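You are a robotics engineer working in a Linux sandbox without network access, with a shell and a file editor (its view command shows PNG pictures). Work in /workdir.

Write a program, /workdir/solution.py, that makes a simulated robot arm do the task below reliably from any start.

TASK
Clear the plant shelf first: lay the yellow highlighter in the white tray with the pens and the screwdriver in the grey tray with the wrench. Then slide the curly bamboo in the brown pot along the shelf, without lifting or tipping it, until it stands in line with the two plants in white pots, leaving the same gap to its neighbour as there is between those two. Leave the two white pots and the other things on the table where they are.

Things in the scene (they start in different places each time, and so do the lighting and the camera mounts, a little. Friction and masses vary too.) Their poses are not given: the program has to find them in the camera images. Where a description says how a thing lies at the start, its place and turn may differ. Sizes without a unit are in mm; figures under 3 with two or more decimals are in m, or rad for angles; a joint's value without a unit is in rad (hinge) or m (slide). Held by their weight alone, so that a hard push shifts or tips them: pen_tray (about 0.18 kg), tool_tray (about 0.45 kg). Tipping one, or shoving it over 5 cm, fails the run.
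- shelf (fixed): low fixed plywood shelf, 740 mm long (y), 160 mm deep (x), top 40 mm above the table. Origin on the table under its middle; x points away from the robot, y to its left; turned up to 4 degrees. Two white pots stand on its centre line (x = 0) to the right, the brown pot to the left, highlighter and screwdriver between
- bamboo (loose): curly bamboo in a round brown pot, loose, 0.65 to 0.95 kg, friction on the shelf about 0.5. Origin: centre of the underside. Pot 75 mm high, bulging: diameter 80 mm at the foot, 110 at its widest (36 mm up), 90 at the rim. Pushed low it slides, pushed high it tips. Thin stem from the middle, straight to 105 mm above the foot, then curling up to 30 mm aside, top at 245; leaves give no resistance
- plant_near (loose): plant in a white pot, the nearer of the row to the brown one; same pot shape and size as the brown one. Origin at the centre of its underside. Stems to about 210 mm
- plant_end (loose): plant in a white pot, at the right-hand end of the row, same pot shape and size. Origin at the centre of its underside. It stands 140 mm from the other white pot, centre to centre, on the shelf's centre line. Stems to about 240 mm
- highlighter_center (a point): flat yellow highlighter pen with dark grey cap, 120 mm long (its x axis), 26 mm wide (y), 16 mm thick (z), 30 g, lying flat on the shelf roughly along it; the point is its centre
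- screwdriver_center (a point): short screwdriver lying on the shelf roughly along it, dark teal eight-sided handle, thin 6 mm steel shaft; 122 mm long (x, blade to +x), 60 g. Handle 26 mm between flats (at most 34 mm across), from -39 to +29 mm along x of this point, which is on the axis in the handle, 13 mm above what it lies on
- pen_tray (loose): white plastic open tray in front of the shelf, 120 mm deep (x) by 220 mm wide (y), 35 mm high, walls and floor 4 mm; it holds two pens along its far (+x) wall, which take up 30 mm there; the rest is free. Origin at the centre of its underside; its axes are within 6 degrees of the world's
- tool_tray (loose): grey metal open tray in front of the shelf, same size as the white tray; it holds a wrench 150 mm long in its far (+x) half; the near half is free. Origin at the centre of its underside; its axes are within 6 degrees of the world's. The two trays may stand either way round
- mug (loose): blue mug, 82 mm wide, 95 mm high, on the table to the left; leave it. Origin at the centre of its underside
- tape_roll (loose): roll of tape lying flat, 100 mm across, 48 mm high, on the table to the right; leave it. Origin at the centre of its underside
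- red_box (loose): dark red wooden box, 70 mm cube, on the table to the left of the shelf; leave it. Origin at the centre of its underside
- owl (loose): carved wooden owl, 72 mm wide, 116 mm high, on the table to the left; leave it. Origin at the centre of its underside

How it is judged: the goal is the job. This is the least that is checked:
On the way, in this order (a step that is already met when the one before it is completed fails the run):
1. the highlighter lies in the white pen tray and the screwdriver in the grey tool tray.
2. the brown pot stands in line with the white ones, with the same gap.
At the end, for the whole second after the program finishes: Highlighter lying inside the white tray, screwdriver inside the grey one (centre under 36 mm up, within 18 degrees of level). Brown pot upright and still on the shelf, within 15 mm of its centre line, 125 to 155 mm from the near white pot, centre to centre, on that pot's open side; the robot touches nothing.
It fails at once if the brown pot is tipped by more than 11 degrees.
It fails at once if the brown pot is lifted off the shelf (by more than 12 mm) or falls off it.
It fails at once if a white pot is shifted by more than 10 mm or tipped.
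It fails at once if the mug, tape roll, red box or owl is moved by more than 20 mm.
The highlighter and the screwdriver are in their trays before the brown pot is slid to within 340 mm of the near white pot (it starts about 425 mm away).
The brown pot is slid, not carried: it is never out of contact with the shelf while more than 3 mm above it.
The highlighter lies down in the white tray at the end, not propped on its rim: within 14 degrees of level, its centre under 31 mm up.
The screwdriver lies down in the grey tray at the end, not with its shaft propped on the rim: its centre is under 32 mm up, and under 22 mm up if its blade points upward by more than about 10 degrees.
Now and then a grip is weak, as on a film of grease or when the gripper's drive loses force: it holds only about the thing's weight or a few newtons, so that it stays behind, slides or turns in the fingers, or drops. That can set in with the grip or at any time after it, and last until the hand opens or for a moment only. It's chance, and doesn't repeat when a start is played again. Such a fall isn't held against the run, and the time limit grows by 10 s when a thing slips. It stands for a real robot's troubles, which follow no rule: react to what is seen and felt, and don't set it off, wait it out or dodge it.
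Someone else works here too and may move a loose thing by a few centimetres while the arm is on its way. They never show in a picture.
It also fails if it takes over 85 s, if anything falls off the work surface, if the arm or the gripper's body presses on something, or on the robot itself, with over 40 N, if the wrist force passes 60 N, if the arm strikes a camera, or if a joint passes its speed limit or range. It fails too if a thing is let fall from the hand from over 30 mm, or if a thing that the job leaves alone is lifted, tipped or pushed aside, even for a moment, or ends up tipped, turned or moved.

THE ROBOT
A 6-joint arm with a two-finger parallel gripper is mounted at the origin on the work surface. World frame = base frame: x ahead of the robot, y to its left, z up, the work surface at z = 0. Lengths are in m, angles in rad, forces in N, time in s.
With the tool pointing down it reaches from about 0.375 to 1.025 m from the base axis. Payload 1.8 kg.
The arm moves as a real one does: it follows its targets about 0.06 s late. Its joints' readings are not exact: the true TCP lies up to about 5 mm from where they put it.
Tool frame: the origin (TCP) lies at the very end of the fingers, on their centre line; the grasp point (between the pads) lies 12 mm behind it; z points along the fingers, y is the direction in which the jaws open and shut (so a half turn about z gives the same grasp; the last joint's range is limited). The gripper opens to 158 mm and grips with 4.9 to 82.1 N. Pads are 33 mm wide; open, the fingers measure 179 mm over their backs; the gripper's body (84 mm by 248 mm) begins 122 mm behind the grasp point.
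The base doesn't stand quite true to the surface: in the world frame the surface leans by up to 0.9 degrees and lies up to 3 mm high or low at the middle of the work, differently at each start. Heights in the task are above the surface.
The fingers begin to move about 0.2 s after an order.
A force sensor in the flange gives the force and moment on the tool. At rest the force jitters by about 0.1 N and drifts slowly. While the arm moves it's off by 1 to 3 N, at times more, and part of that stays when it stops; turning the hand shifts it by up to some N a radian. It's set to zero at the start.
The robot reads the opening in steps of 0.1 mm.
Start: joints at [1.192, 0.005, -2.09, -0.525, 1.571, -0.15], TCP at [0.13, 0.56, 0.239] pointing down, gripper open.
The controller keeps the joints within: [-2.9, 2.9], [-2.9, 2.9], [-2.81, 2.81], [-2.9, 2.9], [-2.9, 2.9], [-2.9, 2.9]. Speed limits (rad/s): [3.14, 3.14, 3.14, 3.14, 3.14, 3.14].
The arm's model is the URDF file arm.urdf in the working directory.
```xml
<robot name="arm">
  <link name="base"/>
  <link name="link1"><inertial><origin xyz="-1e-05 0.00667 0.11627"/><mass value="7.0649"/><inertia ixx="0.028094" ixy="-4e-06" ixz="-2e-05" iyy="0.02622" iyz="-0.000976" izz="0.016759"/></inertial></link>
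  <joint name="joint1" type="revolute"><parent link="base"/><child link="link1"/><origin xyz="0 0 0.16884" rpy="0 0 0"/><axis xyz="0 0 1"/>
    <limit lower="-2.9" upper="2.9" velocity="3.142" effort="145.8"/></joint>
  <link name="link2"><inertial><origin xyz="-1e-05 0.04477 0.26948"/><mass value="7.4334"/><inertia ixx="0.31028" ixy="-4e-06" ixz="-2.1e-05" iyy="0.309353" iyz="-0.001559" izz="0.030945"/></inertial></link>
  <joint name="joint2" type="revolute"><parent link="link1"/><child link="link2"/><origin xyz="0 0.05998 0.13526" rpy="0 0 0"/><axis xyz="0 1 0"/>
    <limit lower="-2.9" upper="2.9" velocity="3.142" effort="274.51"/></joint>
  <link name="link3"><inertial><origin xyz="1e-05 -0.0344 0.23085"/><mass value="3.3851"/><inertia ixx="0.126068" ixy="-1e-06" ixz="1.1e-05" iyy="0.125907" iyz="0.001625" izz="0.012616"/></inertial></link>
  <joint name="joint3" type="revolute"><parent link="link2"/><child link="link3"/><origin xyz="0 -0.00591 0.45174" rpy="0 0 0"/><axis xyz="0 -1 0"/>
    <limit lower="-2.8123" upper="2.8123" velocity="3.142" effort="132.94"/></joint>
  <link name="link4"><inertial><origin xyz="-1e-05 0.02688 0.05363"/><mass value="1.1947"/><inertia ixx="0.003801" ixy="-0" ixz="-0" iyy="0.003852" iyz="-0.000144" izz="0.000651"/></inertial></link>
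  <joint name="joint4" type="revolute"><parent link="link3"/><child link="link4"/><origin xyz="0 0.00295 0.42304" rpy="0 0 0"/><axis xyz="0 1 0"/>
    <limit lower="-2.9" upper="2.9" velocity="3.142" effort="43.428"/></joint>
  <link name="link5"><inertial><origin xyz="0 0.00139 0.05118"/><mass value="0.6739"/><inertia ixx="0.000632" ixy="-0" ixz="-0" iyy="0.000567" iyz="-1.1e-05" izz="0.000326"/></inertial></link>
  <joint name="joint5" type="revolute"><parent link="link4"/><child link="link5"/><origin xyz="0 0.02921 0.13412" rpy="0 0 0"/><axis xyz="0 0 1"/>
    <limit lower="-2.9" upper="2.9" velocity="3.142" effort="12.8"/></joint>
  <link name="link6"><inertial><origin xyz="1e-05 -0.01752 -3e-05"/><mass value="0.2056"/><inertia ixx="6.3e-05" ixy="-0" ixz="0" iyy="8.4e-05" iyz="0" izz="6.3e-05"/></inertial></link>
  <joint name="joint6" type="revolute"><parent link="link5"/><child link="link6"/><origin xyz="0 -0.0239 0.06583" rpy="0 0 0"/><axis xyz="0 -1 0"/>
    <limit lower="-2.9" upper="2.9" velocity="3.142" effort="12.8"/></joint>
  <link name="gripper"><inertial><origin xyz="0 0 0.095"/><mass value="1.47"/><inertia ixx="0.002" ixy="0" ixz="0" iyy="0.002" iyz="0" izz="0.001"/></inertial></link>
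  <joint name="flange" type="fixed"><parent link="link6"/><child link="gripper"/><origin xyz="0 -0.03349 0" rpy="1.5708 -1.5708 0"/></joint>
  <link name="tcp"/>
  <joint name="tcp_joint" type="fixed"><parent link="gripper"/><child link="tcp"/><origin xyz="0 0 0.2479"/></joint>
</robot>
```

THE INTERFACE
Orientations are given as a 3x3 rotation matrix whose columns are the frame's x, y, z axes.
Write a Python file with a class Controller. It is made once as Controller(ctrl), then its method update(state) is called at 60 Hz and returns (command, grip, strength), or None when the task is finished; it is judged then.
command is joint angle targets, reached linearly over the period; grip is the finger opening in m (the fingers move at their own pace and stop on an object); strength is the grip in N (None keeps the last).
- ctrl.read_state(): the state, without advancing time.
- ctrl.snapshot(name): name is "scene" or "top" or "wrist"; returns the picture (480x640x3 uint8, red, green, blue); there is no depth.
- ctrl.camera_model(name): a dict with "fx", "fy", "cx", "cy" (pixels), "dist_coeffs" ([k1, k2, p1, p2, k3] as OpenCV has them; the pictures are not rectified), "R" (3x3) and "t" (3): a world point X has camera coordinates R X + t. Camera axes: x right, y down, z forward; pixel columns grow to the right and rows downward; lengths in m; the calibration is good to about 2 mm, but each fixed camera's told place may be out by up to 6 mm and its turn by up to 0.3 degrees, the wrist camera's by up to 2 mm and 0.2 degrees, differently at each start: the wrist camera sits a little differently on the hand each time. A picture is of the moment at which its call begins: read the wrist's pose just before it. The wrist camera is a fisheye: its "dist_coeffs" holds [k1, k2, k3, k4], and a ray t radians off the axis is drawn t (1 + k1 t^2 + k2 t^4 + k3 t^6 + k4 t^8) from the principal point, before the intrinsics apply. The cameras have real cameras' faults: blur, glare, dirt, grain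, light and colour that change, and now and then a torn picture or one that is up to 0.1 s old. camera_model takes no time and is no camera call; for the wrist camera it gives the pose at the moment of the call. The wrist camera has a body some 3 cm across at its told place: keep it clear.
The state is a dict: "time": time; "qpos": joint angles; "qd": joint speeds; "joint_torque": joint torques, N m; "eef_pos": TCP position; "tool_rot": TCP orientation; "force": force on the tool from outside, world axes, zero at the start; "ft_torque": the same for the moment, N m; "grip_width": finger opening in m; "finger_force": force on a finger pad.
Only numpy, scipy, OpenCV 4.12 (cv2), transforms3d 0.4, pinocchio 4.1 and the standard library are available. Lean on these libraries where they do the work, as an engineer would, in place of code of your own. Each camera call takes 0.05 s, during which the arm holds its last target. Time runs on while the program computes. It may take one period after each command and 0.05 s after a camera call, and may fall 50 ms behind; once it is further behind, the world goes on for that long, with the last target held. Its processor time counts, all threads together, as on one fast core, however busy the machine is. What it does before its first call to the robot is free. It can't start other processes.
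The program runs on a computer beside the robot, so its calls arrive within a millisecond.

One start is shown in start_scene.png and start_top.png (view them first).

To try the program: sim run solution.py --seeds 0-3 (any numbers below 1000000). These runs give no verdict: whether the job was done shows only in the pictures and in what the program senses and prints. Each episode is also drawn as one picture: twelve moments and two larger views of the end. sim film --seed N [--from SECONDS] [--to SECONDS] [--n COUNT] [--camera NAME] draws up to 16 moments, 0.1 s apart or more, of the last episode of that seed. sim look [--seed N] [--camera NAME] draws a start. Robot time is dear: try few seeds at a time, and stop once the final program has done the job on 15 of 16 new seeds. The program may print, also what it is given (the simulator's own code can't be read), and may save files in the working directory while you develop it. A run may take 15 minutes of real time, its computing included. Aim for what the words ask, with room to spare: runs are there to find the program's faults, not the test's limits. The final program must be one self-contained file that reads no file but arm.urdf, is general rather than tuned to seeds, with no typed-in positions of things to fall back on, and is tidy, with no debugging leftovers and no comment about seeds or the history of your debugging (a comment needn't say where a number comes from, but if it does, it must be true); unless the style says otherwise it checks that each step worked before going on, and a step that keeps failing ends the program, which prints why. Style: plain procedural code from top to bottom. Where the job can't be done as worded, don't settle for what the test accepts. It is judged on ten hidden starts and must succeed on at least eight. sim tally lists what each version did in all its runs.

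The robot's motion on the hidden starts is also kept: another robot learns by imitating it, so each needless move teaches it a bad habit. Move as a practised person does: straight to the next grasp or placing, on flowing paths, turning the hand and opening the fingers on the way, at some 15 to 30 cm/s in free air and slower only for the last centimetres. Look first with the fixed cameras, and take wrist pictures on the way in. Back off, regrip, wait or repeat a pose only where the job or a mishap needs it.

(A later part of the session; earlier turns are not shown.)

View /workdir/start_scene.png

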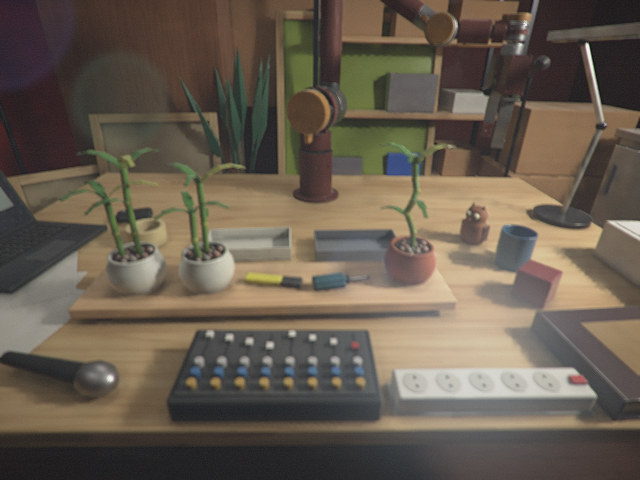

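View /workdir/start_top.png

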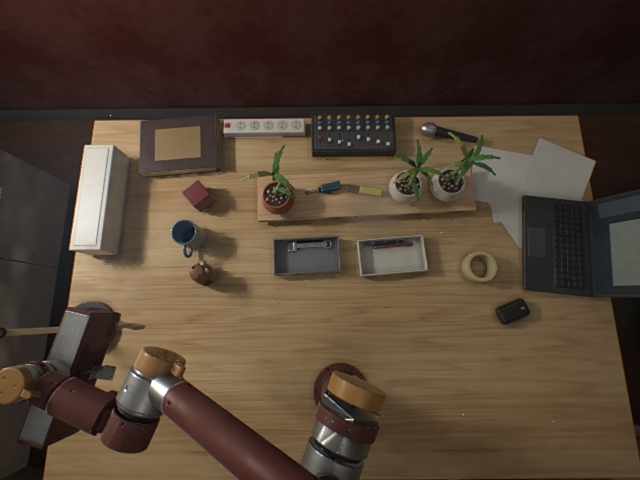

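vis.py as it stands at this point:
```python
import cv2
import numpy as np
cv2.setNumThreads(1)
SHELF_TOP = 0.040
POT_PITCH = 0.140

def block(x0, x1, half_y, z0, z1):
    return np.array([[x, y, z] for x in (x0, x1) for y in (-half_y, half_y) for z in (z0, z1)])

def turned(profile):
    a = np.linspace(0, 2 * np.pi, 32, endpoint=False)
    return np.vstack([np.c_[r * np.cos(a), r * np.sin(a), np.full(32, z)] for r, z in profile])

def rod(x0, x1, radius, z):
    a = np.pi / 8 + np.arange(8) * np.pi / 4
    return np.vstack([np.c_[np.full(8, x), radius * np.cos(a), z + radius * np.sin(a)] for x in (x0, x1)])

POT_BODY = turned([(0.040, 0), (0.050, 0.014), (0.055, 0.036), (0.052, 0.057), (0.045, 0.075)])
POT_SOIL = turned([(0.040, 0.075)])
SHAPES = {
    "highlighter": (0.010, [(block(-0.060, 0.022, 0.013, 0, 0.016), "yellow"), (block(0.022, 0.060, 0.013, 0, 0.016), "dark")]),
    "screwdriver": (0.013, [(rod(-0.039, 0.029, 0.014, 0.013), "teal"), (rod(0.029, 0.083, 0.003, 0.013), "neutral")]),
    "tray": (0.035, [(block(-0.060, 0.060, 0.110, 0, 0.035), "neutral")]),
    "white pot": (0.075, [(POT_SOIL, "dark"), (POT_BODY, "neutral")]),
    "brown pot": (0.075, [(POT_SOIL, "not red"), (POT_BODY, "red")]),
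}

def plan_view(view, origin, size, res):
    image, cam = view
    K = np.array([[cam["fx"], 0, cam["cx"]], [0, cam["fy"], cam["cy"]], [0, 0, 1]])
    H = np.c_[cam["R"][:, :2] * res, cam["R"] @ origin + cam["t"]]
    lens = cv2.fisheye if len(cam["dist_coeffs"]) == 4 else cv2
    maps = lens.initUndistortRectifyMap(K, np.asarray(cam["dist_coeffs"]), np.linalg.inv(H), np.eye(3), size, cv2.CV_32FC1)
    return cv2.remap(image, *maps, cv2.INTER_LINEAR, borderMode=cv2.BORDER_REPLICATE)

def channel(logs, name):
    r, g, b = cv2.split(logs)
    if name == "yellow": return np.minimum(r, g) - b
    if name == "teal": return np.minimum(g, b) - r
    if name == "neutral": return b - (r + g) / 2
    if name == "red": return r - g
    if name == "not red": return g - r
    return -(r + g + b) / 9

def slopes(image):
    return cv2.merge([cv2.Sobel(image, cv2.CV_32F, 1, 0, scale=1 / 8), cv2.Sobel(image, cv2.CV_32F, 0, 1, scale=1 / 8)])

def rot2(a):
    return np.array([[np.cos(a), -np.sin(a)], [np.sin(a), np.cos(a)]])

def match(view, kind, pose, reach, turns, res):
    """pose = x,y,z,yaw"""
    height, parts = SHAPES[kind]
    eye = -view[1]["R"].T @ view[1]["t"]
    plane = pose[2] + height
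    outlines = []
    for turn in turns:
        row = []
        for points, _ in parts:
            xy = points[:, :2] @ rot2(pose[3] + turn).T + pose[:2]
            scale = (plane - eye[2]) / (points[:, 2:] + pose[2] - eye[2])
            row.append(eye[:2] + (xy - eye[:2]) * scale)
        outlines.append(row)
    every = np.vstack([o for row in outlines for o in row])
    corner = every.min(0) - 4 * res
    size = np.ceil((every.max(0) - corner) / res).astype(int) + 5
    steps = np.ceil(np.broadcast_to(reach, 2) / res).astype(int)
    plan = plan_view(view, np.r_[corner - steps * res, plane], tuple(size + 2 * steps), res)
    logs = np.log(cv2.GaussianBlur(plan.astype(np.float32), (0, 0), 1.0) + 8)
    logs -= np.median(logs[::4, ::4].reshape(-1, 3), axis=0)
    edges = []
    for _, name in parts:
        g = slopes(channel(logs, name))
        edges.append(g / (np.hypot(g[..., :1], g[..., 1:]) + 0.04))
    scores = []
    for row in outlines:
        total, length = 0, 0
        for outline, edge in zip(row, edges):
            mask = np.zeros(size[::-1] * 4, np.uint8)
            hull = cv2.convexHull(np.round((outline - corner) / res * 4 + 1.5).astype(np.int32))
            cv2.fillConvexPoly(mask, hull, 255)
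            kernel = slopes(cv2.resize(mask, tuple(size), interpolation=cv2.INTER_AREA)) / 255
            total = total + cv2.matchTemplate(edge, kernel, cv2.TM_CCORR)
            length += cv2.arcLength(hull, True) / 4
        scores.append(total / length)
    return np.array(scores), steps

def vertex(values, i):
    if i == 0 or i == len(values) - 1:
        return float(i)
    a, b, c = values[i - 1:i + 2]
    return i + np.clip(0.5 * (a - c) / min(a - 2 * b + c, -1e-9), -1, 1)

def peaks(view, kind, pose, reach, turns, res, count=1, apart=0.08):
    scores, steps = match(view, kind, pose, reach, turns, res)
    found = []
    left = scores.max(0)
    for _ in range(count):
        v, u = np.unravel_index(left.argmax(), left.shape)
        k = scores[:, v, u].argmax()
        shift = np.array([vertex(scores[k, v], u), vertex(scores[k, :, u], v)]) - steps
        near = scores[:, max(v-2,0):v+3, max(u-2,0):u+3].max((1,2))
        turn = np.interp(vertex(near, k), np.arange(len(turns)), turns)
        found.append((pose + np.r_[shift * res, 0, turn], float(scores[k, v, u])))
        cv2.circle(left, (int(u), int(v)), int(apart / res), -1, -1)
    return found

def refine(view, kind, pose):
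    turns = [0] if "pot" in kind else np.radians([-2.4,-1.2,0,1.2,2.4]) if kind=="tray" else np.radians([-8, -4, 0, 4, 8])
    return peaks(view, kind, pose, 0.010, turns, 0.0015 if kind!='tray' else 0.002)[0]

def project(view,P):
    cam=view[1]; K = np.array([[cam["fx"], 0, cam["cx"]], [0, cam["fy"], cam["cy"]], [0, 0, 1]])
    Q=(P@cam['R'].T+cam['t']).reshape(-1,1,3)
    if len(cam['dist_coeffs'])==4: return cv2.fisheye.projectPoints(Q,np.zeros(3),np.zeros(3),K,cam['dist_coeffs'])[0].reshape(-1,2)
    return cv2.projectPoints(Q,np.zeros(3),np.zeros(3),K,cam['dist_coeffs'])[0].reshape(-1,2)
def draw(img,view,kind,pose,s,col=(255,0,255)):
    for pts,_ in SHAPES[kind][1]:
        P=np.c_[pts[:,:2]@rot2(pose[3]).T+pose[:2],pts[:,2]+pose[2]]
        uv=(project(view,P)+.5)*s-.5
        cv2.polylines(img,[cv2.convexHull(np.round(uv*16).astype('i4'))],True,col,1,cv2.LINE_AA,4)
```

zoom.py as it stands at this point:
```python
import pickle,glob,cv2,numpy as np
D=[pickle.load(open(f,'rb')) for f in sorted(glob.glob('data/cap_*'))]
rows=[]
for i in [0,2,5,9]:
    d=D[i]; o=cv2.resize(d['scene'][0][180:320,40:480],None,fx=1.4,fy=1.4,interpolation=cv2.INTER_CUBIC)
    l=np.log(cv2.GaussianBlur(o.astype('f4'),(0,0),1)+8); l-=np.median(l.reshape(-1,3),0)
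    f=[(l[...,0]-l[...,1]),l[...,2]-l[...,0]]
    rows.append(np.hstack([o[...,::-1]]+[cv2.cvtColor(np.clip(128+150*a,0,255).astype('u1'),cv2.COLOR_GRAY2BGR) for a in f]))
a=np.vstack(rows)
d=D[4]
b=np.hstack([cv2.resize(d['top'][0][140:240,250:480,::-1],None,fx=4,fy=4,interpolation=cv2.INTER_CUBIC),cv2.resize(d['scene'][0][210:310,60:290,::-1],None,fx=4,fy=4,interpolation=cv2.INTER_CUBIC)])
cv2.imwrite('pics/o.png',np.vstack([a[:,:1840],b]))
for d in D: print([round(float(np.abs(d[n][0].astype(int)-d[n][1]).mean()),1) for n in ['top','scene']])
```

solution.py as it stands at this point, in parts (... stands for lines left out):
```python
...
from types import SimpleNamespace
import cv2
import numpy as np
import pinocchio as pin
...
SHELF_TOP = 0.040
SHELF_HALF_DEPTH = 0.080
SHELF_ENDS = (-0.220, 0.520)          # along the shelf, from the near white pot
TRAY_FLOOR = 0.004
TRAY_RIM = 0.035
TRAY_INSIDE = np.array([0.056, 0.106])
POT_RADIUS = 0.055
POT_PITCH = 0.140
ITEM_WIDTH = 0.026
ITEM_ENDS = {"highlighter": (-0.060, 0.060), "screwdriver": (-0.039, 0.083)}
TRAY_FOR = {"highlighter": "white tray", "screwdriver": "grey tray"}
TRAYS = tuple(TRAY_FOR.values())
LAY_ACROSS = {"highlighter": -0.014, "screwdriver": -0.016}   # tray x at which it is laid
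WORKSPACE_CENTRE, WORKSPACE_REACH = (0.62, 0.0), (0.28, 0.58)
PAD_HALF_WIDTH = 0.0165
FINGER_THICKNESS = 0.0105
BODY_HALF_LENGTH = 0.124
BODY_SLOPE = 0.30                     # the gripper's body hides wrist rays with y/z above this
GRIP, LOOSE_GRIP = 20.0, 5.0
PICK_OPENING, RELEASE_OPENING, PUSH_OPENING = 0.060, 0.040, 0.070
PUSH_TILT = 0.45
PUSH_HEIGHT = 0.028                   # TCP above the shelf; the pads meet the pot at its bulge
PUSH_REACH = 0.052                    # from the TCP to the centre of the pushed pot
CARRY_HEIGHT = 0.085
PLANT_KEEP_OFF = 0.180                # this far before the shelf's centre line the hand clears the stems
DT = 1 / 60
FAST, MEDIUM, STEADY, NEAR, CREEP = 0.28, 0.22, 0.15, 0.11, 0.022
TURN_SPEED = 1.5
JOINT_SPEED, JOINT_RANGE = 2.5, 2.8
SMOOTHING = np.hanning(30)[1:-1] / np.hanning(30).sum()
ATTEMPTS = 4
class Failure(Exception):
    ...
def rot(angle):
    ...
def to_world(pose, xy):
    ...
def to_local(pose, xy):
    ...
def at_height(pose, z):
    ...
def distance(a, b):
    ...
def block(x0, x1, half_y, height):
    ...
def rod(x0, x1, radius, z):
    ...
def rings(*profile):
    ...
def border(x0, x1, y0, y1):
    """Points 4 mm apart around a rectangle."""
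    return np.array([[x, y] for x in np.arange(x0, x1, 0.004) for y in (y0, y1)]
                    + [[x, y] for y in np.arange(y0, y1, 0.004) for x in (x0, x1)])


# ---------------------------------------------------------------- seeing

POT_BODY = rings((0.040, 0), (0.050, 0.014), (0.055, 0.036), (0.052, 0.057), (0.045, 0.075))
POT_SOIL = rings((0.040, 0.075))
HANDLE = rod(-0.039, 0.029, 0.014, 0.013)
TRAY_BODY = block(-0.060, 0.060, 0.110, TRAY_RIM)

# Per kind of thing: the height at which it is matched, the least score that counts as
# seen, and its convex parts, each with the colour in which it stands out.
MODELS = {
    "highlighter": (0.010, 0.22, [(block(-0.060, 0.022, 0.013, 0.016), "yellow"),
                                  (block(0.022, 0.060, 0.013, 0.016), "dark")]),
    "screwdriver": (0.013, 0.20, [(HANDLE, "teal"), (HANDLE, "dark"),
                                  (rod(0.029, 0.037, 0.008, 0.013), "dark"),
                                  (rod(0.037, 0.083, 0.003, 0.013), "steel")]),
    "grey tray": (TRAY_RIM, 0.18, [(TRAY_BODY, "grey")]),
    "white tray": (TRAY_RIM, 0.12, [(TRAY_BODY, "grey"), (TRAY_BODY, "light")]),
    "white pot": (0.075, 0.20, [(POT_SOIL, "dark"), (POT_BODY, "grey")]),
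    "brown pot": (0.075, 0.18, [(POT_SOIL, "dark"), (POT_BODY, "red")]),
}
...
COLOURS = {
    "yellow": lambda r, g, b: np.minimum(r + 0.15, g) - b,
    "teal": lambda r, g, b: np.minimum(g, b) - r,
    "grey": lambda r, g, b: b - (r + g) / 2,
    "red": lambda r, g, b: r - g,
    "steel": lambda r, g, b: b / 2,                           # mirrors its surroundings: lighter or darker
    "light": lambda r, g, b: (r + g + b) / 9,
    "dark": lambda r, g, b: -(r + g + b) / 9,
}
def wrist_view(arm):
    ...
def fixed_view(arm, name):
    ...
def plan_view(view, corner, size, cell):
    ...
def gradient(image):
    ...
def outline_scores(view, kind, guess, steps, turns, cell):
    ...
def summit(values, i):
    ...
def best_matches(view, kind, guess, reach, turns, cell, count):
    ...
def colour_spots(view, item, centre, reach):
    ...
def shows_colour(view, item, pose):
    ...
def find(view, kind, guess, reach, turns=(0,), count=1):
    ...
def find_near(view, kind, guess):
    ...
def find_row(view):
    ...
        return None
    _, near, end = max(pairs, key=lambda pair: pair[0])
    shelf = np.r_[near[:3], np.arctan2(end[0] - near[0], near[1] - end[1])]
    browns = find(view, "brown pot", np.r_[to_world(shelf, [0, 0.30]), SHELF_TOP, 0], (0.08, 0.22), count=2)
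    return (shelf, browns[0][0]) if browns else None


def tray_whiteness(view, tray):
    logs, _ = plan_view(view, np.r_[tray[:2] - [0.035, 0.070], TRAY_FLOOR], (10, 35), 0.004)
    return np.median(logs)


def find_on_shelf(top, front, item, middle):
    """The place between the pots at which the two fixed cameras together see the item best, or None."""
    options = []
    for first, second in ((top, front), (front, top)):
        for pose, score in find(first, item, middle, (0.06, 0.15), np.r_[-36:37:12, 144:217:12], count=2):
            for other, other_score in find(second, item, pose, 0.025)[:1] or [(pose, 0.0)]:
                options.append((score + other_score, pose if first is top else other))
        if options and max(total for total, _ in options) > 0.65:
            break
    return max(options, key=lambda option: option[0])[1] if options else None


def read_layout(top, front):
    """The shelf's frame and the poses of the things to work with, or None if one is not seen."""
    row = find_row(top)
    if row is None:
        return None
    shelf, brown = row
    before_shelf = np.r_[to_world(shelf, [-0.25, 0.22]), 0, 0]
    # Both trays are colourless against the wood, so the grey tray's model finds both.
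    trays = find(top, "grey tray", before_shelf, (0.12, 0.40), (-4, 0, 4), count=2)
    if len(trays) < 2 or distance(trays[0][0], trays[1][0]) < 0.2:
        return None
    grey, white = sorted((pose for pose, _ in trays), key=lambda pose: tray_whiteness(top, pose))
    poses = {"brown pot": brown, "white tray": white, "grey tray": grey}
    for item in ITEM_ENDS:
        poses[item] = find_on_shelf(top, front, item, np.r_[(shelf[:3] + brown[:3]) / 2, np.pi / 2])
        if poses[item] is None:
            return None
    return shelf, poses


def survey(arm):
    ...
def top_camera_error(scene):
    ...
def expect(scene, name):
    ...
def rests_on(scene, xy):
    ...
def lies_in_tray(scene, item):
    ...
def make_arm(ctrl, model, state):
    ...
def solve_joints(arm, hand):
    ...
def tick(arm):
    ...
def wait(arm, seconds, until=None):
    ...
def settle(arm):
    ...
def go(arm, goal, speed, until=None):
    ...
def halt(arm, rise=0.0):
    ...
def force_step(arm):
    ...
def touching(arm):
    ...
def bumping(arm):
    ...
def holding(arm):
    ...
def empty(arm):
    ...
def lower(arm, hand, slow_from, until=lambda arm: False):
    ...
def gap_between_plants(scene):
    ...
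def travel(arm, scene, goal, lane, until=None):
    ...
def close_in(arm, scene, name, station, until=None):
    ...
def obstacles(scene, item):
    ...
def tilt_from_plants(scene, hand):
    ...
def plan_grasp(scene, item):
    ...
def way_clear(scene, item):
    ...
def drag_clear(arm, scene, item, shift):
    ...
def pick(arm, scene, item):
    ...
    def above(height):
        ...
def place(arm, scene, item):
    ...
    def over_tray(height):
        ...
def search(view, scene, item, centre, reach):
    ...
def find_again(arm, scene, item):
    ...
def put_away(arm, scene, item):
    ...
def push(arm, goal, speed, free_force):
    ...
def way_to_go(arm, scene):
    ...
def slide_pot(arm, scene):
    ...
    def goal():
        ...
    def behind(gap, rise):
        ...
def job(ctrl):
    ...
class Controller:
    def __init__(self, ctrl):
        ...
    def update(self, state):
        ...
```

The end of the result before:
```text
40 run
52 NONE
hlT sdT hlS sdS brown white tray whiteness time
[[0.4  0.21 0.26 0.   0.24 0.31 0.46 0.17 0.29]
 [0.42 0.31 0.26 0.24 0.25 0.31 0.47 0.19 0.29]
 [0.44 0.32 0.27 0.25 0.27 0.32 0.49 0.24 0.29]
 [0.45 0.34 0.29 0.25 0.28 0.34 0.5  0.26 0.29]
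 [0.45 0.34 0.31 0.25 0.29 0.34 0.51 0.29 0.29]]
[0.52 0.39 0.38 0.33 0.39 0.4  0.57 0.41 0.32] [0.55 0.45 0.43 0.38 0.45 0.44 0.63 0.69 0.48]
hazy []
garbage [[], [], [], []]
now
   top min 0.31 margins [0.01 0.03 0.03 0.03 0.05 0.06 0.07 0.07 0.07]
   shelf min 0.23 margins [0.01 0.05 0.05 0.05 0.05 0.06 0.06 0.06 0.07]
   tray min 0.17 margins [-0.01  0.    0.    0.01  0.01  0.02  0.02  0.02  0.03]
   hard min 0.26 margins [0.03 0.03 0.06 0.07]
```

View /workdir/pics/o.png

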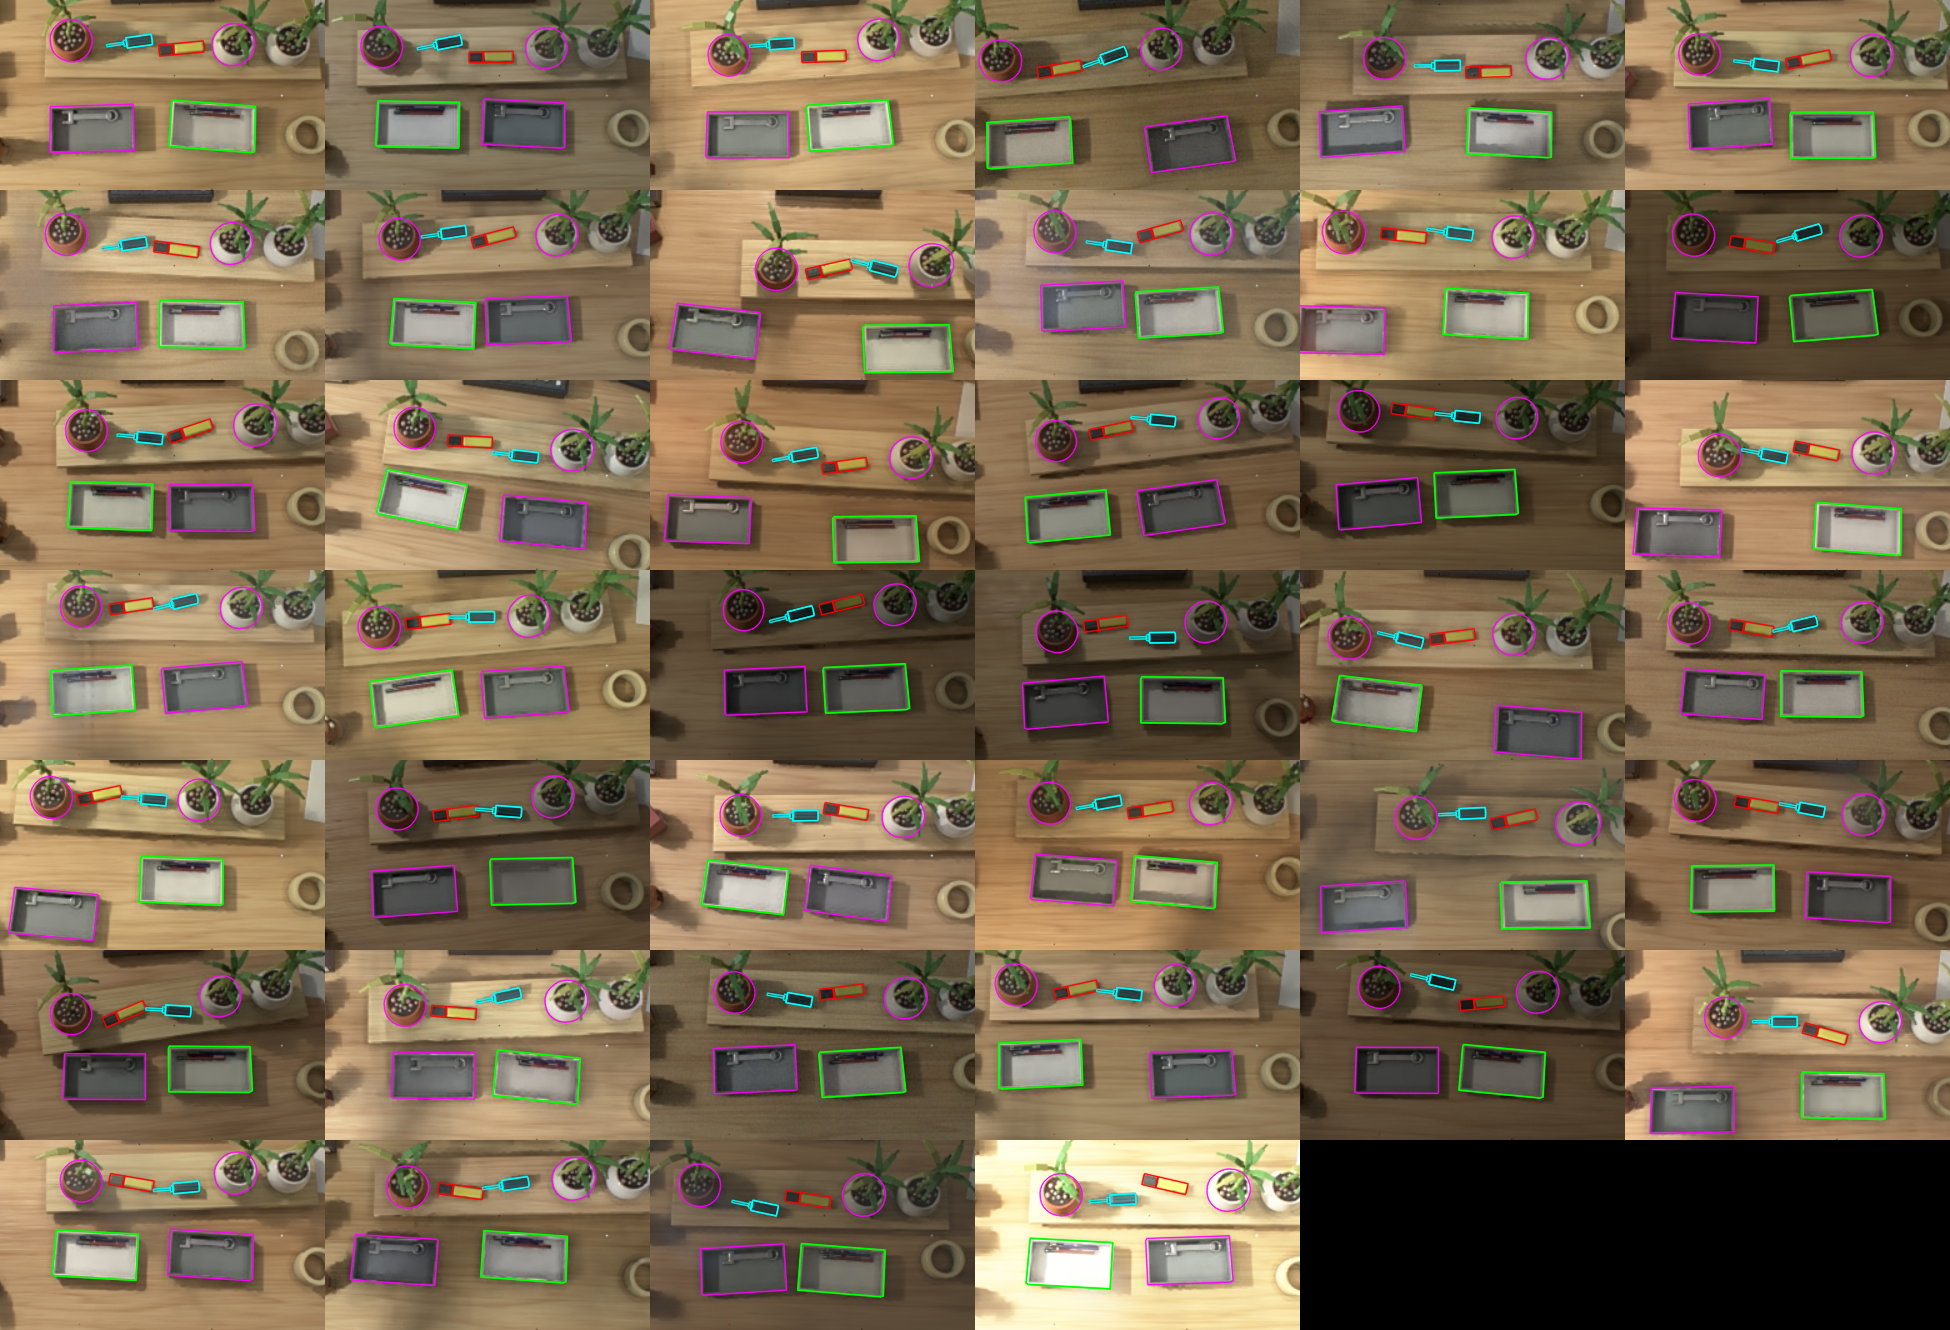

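```bash
cd /workdir; python - <<'E'
s=open('solution.py').read()
def rep(a,b):
    global s
    assert s.count(a)==1,a
    s=s.replace(a,b)
rep('[(HANDLE, "teal"), (HANDLE, "dark"),','[(rod(-0.039, 0.029, 0.014, 0.013), "teal"),')
rep('HANDLE = rod(-0.039, 0.029, 0.014, 0.013)\n','')
i=s.index('def tray_whiteness('); j=s.index('def find_on_shelf(')
s=s[:i]+'''def pen_tray_look(view, tray):
    """How much a tray looks like the pen tray: a light floor, and a red pen in its far half."""
    logs, _ = plan_view(view, np.r_[tray[:2] - [0.035, 0.070], TRAY_FLOOR], (26, 47), 0.003)
    redness = COLOURS["red"](*cv2.split(logs))
    return np.median(logs[:, :13]) + np.percentile(redness[:, 13:], 93) - np.median(redness[:, :13])


'''+s[j:]
rep('tray_whiteness','pen_tray_look')
open('solution.py','w').write(s)
E
sed -i 's/tray_whiteness/pen_tray_look/g' t14.py; python t14.py; sim run solution.py --seeds 103 | grep -v drawn
```

```text
hlT sdT hlS sdS brown white tray whiteness time
[[0.4  0.2  0.   0.   0.24 0.31 0.46 0.23 0.27]
 [0.42 0.22 0.26 0.   0.25 0.31 0.47 0.45 0.27]
 [0.44 0.31 0.26 0.25 0.27 0.32 0.49 0.46 0.27]
 [0.45 0.31 0.27 0.26 0.28 0.34 0.5  0.47 0.28]
 [0.45 0.34 0.29 0.26 0.29 0.34 0.51 0.5  0.28]]
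[0.51 0.41 0.38 0.34 0.39 0.4  0.57 0.73 0.3 ] [0.55 0.48 0.43 0.41 0.45 0.44 0.63 1.05 0.47]
hazy [(array([ 0.35, -0.27,  0.01,  1.59]), np.float32(0.20527227))]
garbage [[(array([0.5 , 0.11, 0.04, 1.72]), np.float32(0.24091081))], [(array([0.54, 0.1 , 0.04, 1.49]), np.float32(0.20171899))], [(array([0.54, 0.1 , 0.04, 1.59]), np.float32(0.24096689))], [(array([0.57, 0.08, 0.04, 1.43]), np.float32(0.2186762))]]
seed 103: ran (24.76 s, 0.39 s of it while the program computed)
  peaks (forces smoothed over 0.04 s; joint_speed as a share of its limit): {'wrist_N': 10.1, 'joint_speed': 0.35}
  printed:
    done: the brown pot stands 141 mm from its neighbour and 3 mm off the line
1 run
```

```bash
cd /workdir; cat >> t14.py <<'E'
for i,(v,fr) in enumerate(D):
    sh,P=S.read_layout(v,fr); a,b=[S.to_local(sh,P[k][:2]) for k in S.ITEM_ENDS]
    if R[i][1]<.3 or not(.09<abs(a[1]-b[1])<.19) or max(abs(a[0]),abs(b[0]))>.05: print('look at',i,a*1e3,b*1e3,np.round(R[i],2))
E
python t14.py | grep look; sim run solution.py --seeds 300-307 | grep -v -e printed
```

```text
look at 34 [ -0.94 159.36] [-22.02 279.9 ] [0.52 0.22 0.38 0.32 0.41 0.38 0.58 0.86 0.42]
look at 52 [ -6.63 292.04] [-31.82 346.  ] [0.48 0.2  0.   0.   0.4  0.42 0.59 0.97 0.44]
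seed 300: ran (23.38 s, 0.28 s of it while the program computed)
  peaks (forces smoothed over 0.04 s; joint_speed as a share of its limit): {'wrist_N': 8.97, 'joint_speed': 0.36}
    done: the brown pot stands 139 mm from its neighbour and 1 mm off the line
seed 301: ran (23.95 s, 0.35 s of it while the program computed)
  peaks (forces smoothed over 0.04 s; joint_speed as a share of its limit): {'wrist_N': 9.5, 'joint_speed': 0.38}
    done: the brown pot stands 138 mm from its neighbour and 2 mm off the line
seed 302: ran (24.96 s, 0.28 s of it while the program computed)
  peaks (forces smoothed over 0.04 s; joint_speed as a share of its limit): {'wrist_N': 8.65, 'joint_speed': 0.37}
    done: the brown pot stands 141 mm from its neighbour and 0 mm off the line
seed 303: ran (24.5 s, 0.27 s of it while the program computed)
  peaks (forces smoothed over 0.04 s; joint_speed as a share of its limit): {'wrist_N': 11.41, 'joint_speed': 0.35}
    done: the brown pot stands 138 mm from its neighbour and 2 mm off the line
seed 304: ran (23.6 s, 0.42 s of it while the program computed)
  peaks (forces smoothed over 0.04 s; joint_speed as a share of its limit): {'wrist_N': 9.77, 'joint_speed': 0.37}
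    done: the brown pot stands 137 mm from its neighbour and 3 mm off the line
seed 305: ran (23.35 s, 0.27 s of it while the program computed)
  peaks (forces smoothed over 0.04 s; joint_speed as a share of its limit): {'wrist_N': 10.59, 'joint_speed': 0.31}
    done: the brown pot stands 138 mm from its neighbour and 2 mm off the line
seed 306: ran (22.89 s, 0.28 s of it while the program computed)
  peaks (forces smoothed over 0.04 s; joint_speed as a share of its limit): {'wrist_N': 14.17, 'joint_speed': 0.46}
    done: the brown pot stands 138 mm from its neighbour and 0 mm off the line
seed 307: ran (22.98 s, 0.27 s of it while the program computed)
  peaks (forces smoothed over 0.04 s; joint_speed as a share of its limit): {'wrist_N': 10.84, 'joint_speed': 0.41}
    done: the brown pot stands 137 mm from its neighbour and 2 mm off the line
seed 300 drawn, picture: /workdir/pics/film_95_300.png
seed 301 drawn, picture: /workdir/pics/film_95_301.png
seed 302 drawn, picture: /workdir/pics/film_95_302.png
seed 303 drawn, picture: /workdir/pics/film_95_303.png
seed 304 drawn, picture: /workdir/pics/film_95_304.png
seed 305 drawn, picture: /workdir/pics/film_95_305.png
seed 306 drawn, picture: /workdir/pics/film_95_306.png
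seed 307 drawn, picture: /workdir/pics/film_95_307.png
8 run
```

```bash
cd /workdir; sim run solution.py --seeds 308-315 | grep -v -e printed -e drawn; python - <<'E'
import cv2,glob,numpy as np
T=[]
for s in range(300,316):
    im=cv2.imread(glob.glob('pics/film_*_%d.png'%s)[0]); a=cv2.resize(im[795:985,730:1120],None,fx=1.25,fy=1.25,interpolation=cv2.INTER_CUBIC); b=im[790:940,200:440]
    b=cv2.resize(b,(a.shape[1],int(a.shape[1]*150/240)),interpolation=cv2.INTER_CUBIC)[50:]
    cv2.putText(a,str(s),(4,18),0,.6,(0,255,255),2); T.append(np.vstack([a,b]))
cv2.imwrite('pics/o.png',np.vstack([np.hstack(T[i:i+4]) for i in range(0,16,4)]))
E
sim tally
```

View /workdir/pics/o.png

```text
seed 308: ran (23.43 s, 0.28 s of it while the program computed)
  peaks (forces smoothed over 0.04 s; joint_speed as a share of its limit): {'wrist_N': 9.49, 'joint_speed': 0.43}
    done: the brown pot stands 138 mm from its neighbour and 2 mm off the line
seed 309: ran (23.65 s, 0.25 s of it while the program computed)
  peaks (forces smoothed over 0.04 s; joint_speed as a share of its limit): {'wrist_N': 9.83, 'joint_speed': 0.38}
    done: the brown pot stands 138 mm from its neighbour and 2 mm off the line
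seed 310: ran (23.75 s, 0.27 s of it while the program computed)
  peaks (forces smoothed over 0.04 s; joint_speed as a share of its limit): {'wrist_N': 10.94, 'joint_speed': 0.32}
    done: the brown pot stands 139 mm from its neighbour and 0 mm off the line
seed 311: ran (23.38 s, 0.28 s of it while the program computed)
  peaks (forces smoothed over 0.04 s; joint_speed as a share of its limit): {'wrist_N': 10.25, 'joint_speed': 0.37}
    done: the brown pot stands 139 mm from its neighbour and 0 mm off the line
seed 312: ran (24.69 s, 0.29 s of it while the program computed)
  peaks (forces smoothed over 0.04 s; joint_speed as a share of its limit): {'wrist_N': 9.78, 'joint_speed': 0.37}
    done: the brown pot stands 141 mm from its neighbour and 2 mm off the line
seed 313: ran (24.31 s, 0.28 s of it while the program computed)
  peaks (forces smoothed over 0.04 s; joint_speed as a share of its limit): {'wrist_N': 11.44, 'joint_speed': 0.54}
    done: the brown pot stands 139 mm from its neighbour and 2 mm off the line
seed 314: ran (23.66 s, 0.38 s of it while the program computed)
  peaks (forces smoothed over 0.04 s; joint_speed as a share of its limit): {'wrist_N': 9.1, 'joint_speed': 0.29}
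    done: the brown pot stands 139 mm from its neighbour and 3 mm off the line
seed 315: ran (23.89 s, 0.28 s of it while the program computed)
  peaks (forces smoothed over 0.04 s; joint_speed as a share of its limit): {'wrist_N': 8.5, 'joint_speed': 0.34}
    done: the brown pot stands 139 mm from its neighbour and 1 mm off the line
8 run
version 1, cap.py: 1 runs, on seeds 0; peak wrist force 0 N, highest fall 0 mm, largest shift of a thing to be left alone 0 mm
version 2, cap.py: 11 runs, on seeds 1-11; peak wrist force 2 N, highest fall 0 mm, largest shift of a thing to be left alone 0 mm
version 3, rec.py: 1 runs, on seeds 0; peak wrist force 11 N, highest fall 0 mm, largest shift of a thing to be left alone 1 mm
version 4, rec.py: 4 runs, on seeds 1-4; peak wrist force 14 N, highest fall 0 mm, largest shift of a thing to be left alone 0 mm
version 5, rec.py: 6 runs, on seeds 5-10; peak wrist force 20 N, highest fall 0 mm, largest shift of a thing to be left alone 0 mm
version 6, recf.py: 4 runs, on seeds 11-14; peak wrist force 15 N, highest fall 67 mm, largest shift of a thing to be left alone 38 mm
version 7, recf.py: 6 runs, on seeds 14-19; peak wrist force 18 N, highest fall 67 mm, largest shift of a thing to be left alone 13 mm
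version 8, recf.py: 3 runs, on seeds 14-16; peak wrist force 15 N, highest fall 68 mm, largest shift of a thing to be left alone 1 mm
version 9, solution.py: 8 runs, on seeds 100-107; peak wrist force 12 N, highest fall 0 mm, largest shift of a thing to be left alone 0 mm
version 10, rec.py: 2 runs, on seeds 102-103; peak wrist force 10 N, highest fall 1 mm, largest shift of a thing to be left alone 0 mm
version 11, cap.py: 40 runs, on seeds 200-239; peak wrist force 2 N, highest fall 0 mm, largest shift of a thing to be left alone 0 mm
version 12, solution.py as it stands: 17 runs, on seeds 103,300-315; peak wrist force 14 N, highest fall 0 mm, largest shift of a thing to be left alone 2 mm
```

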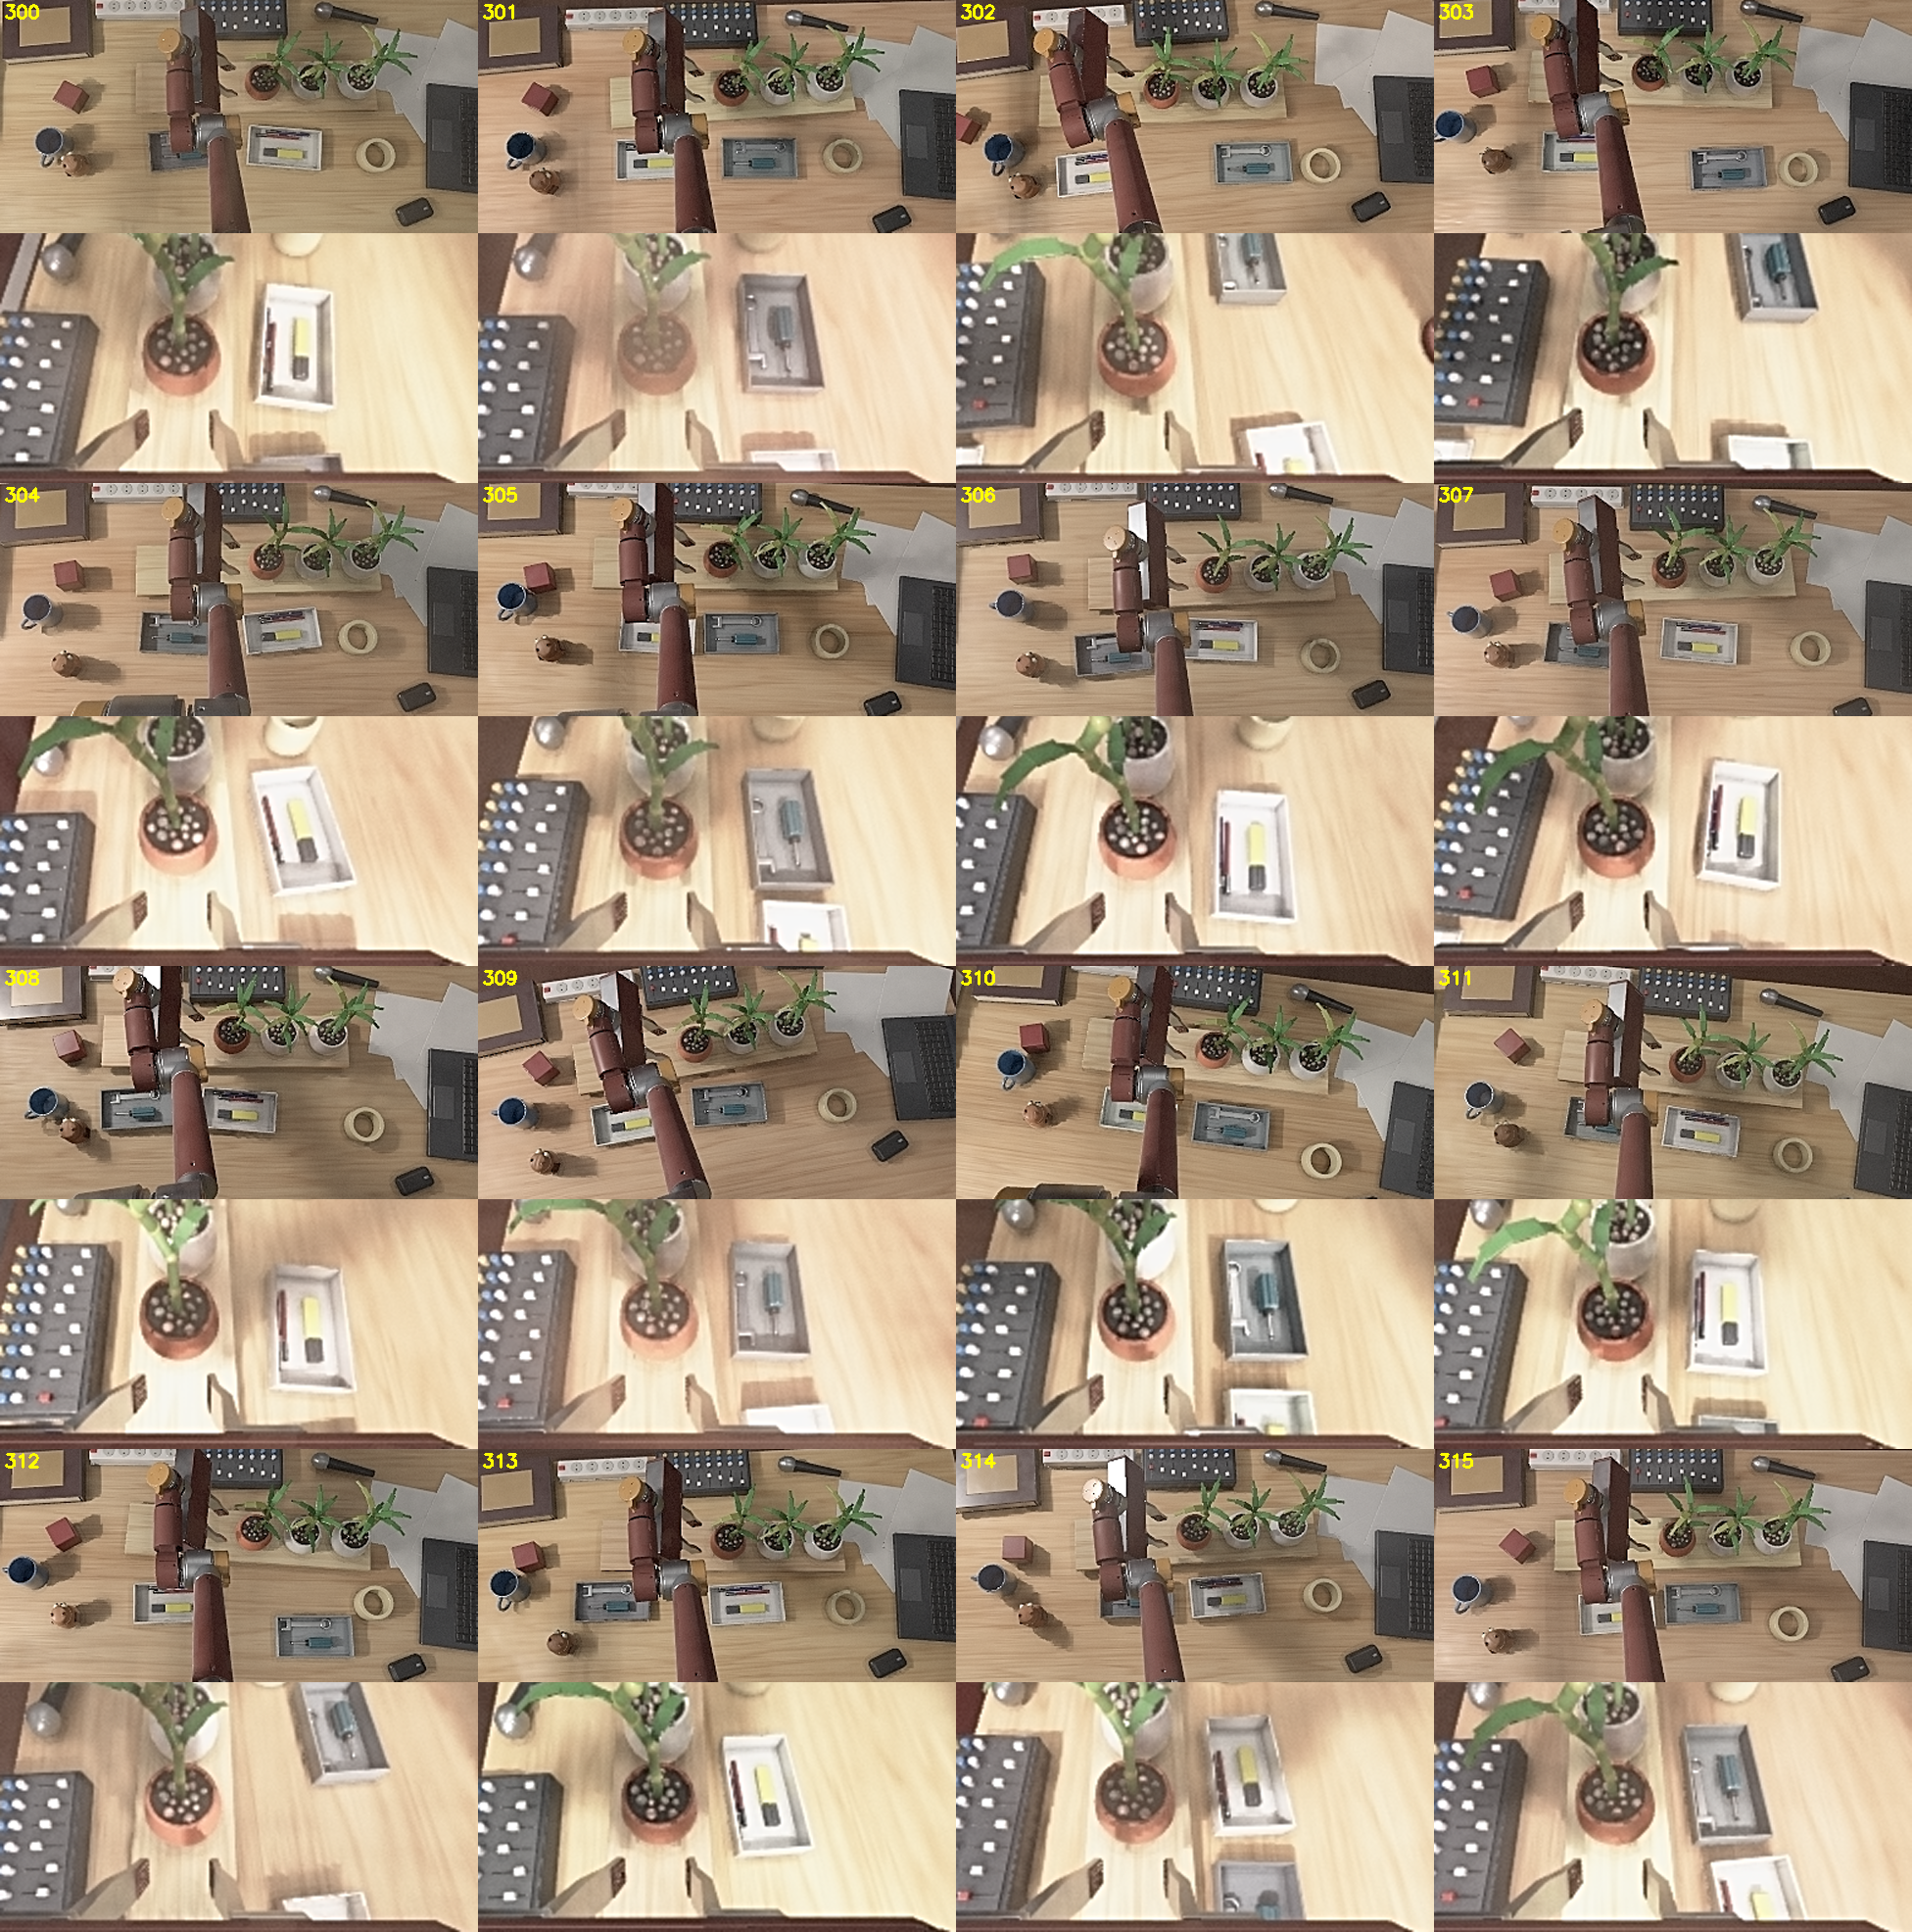

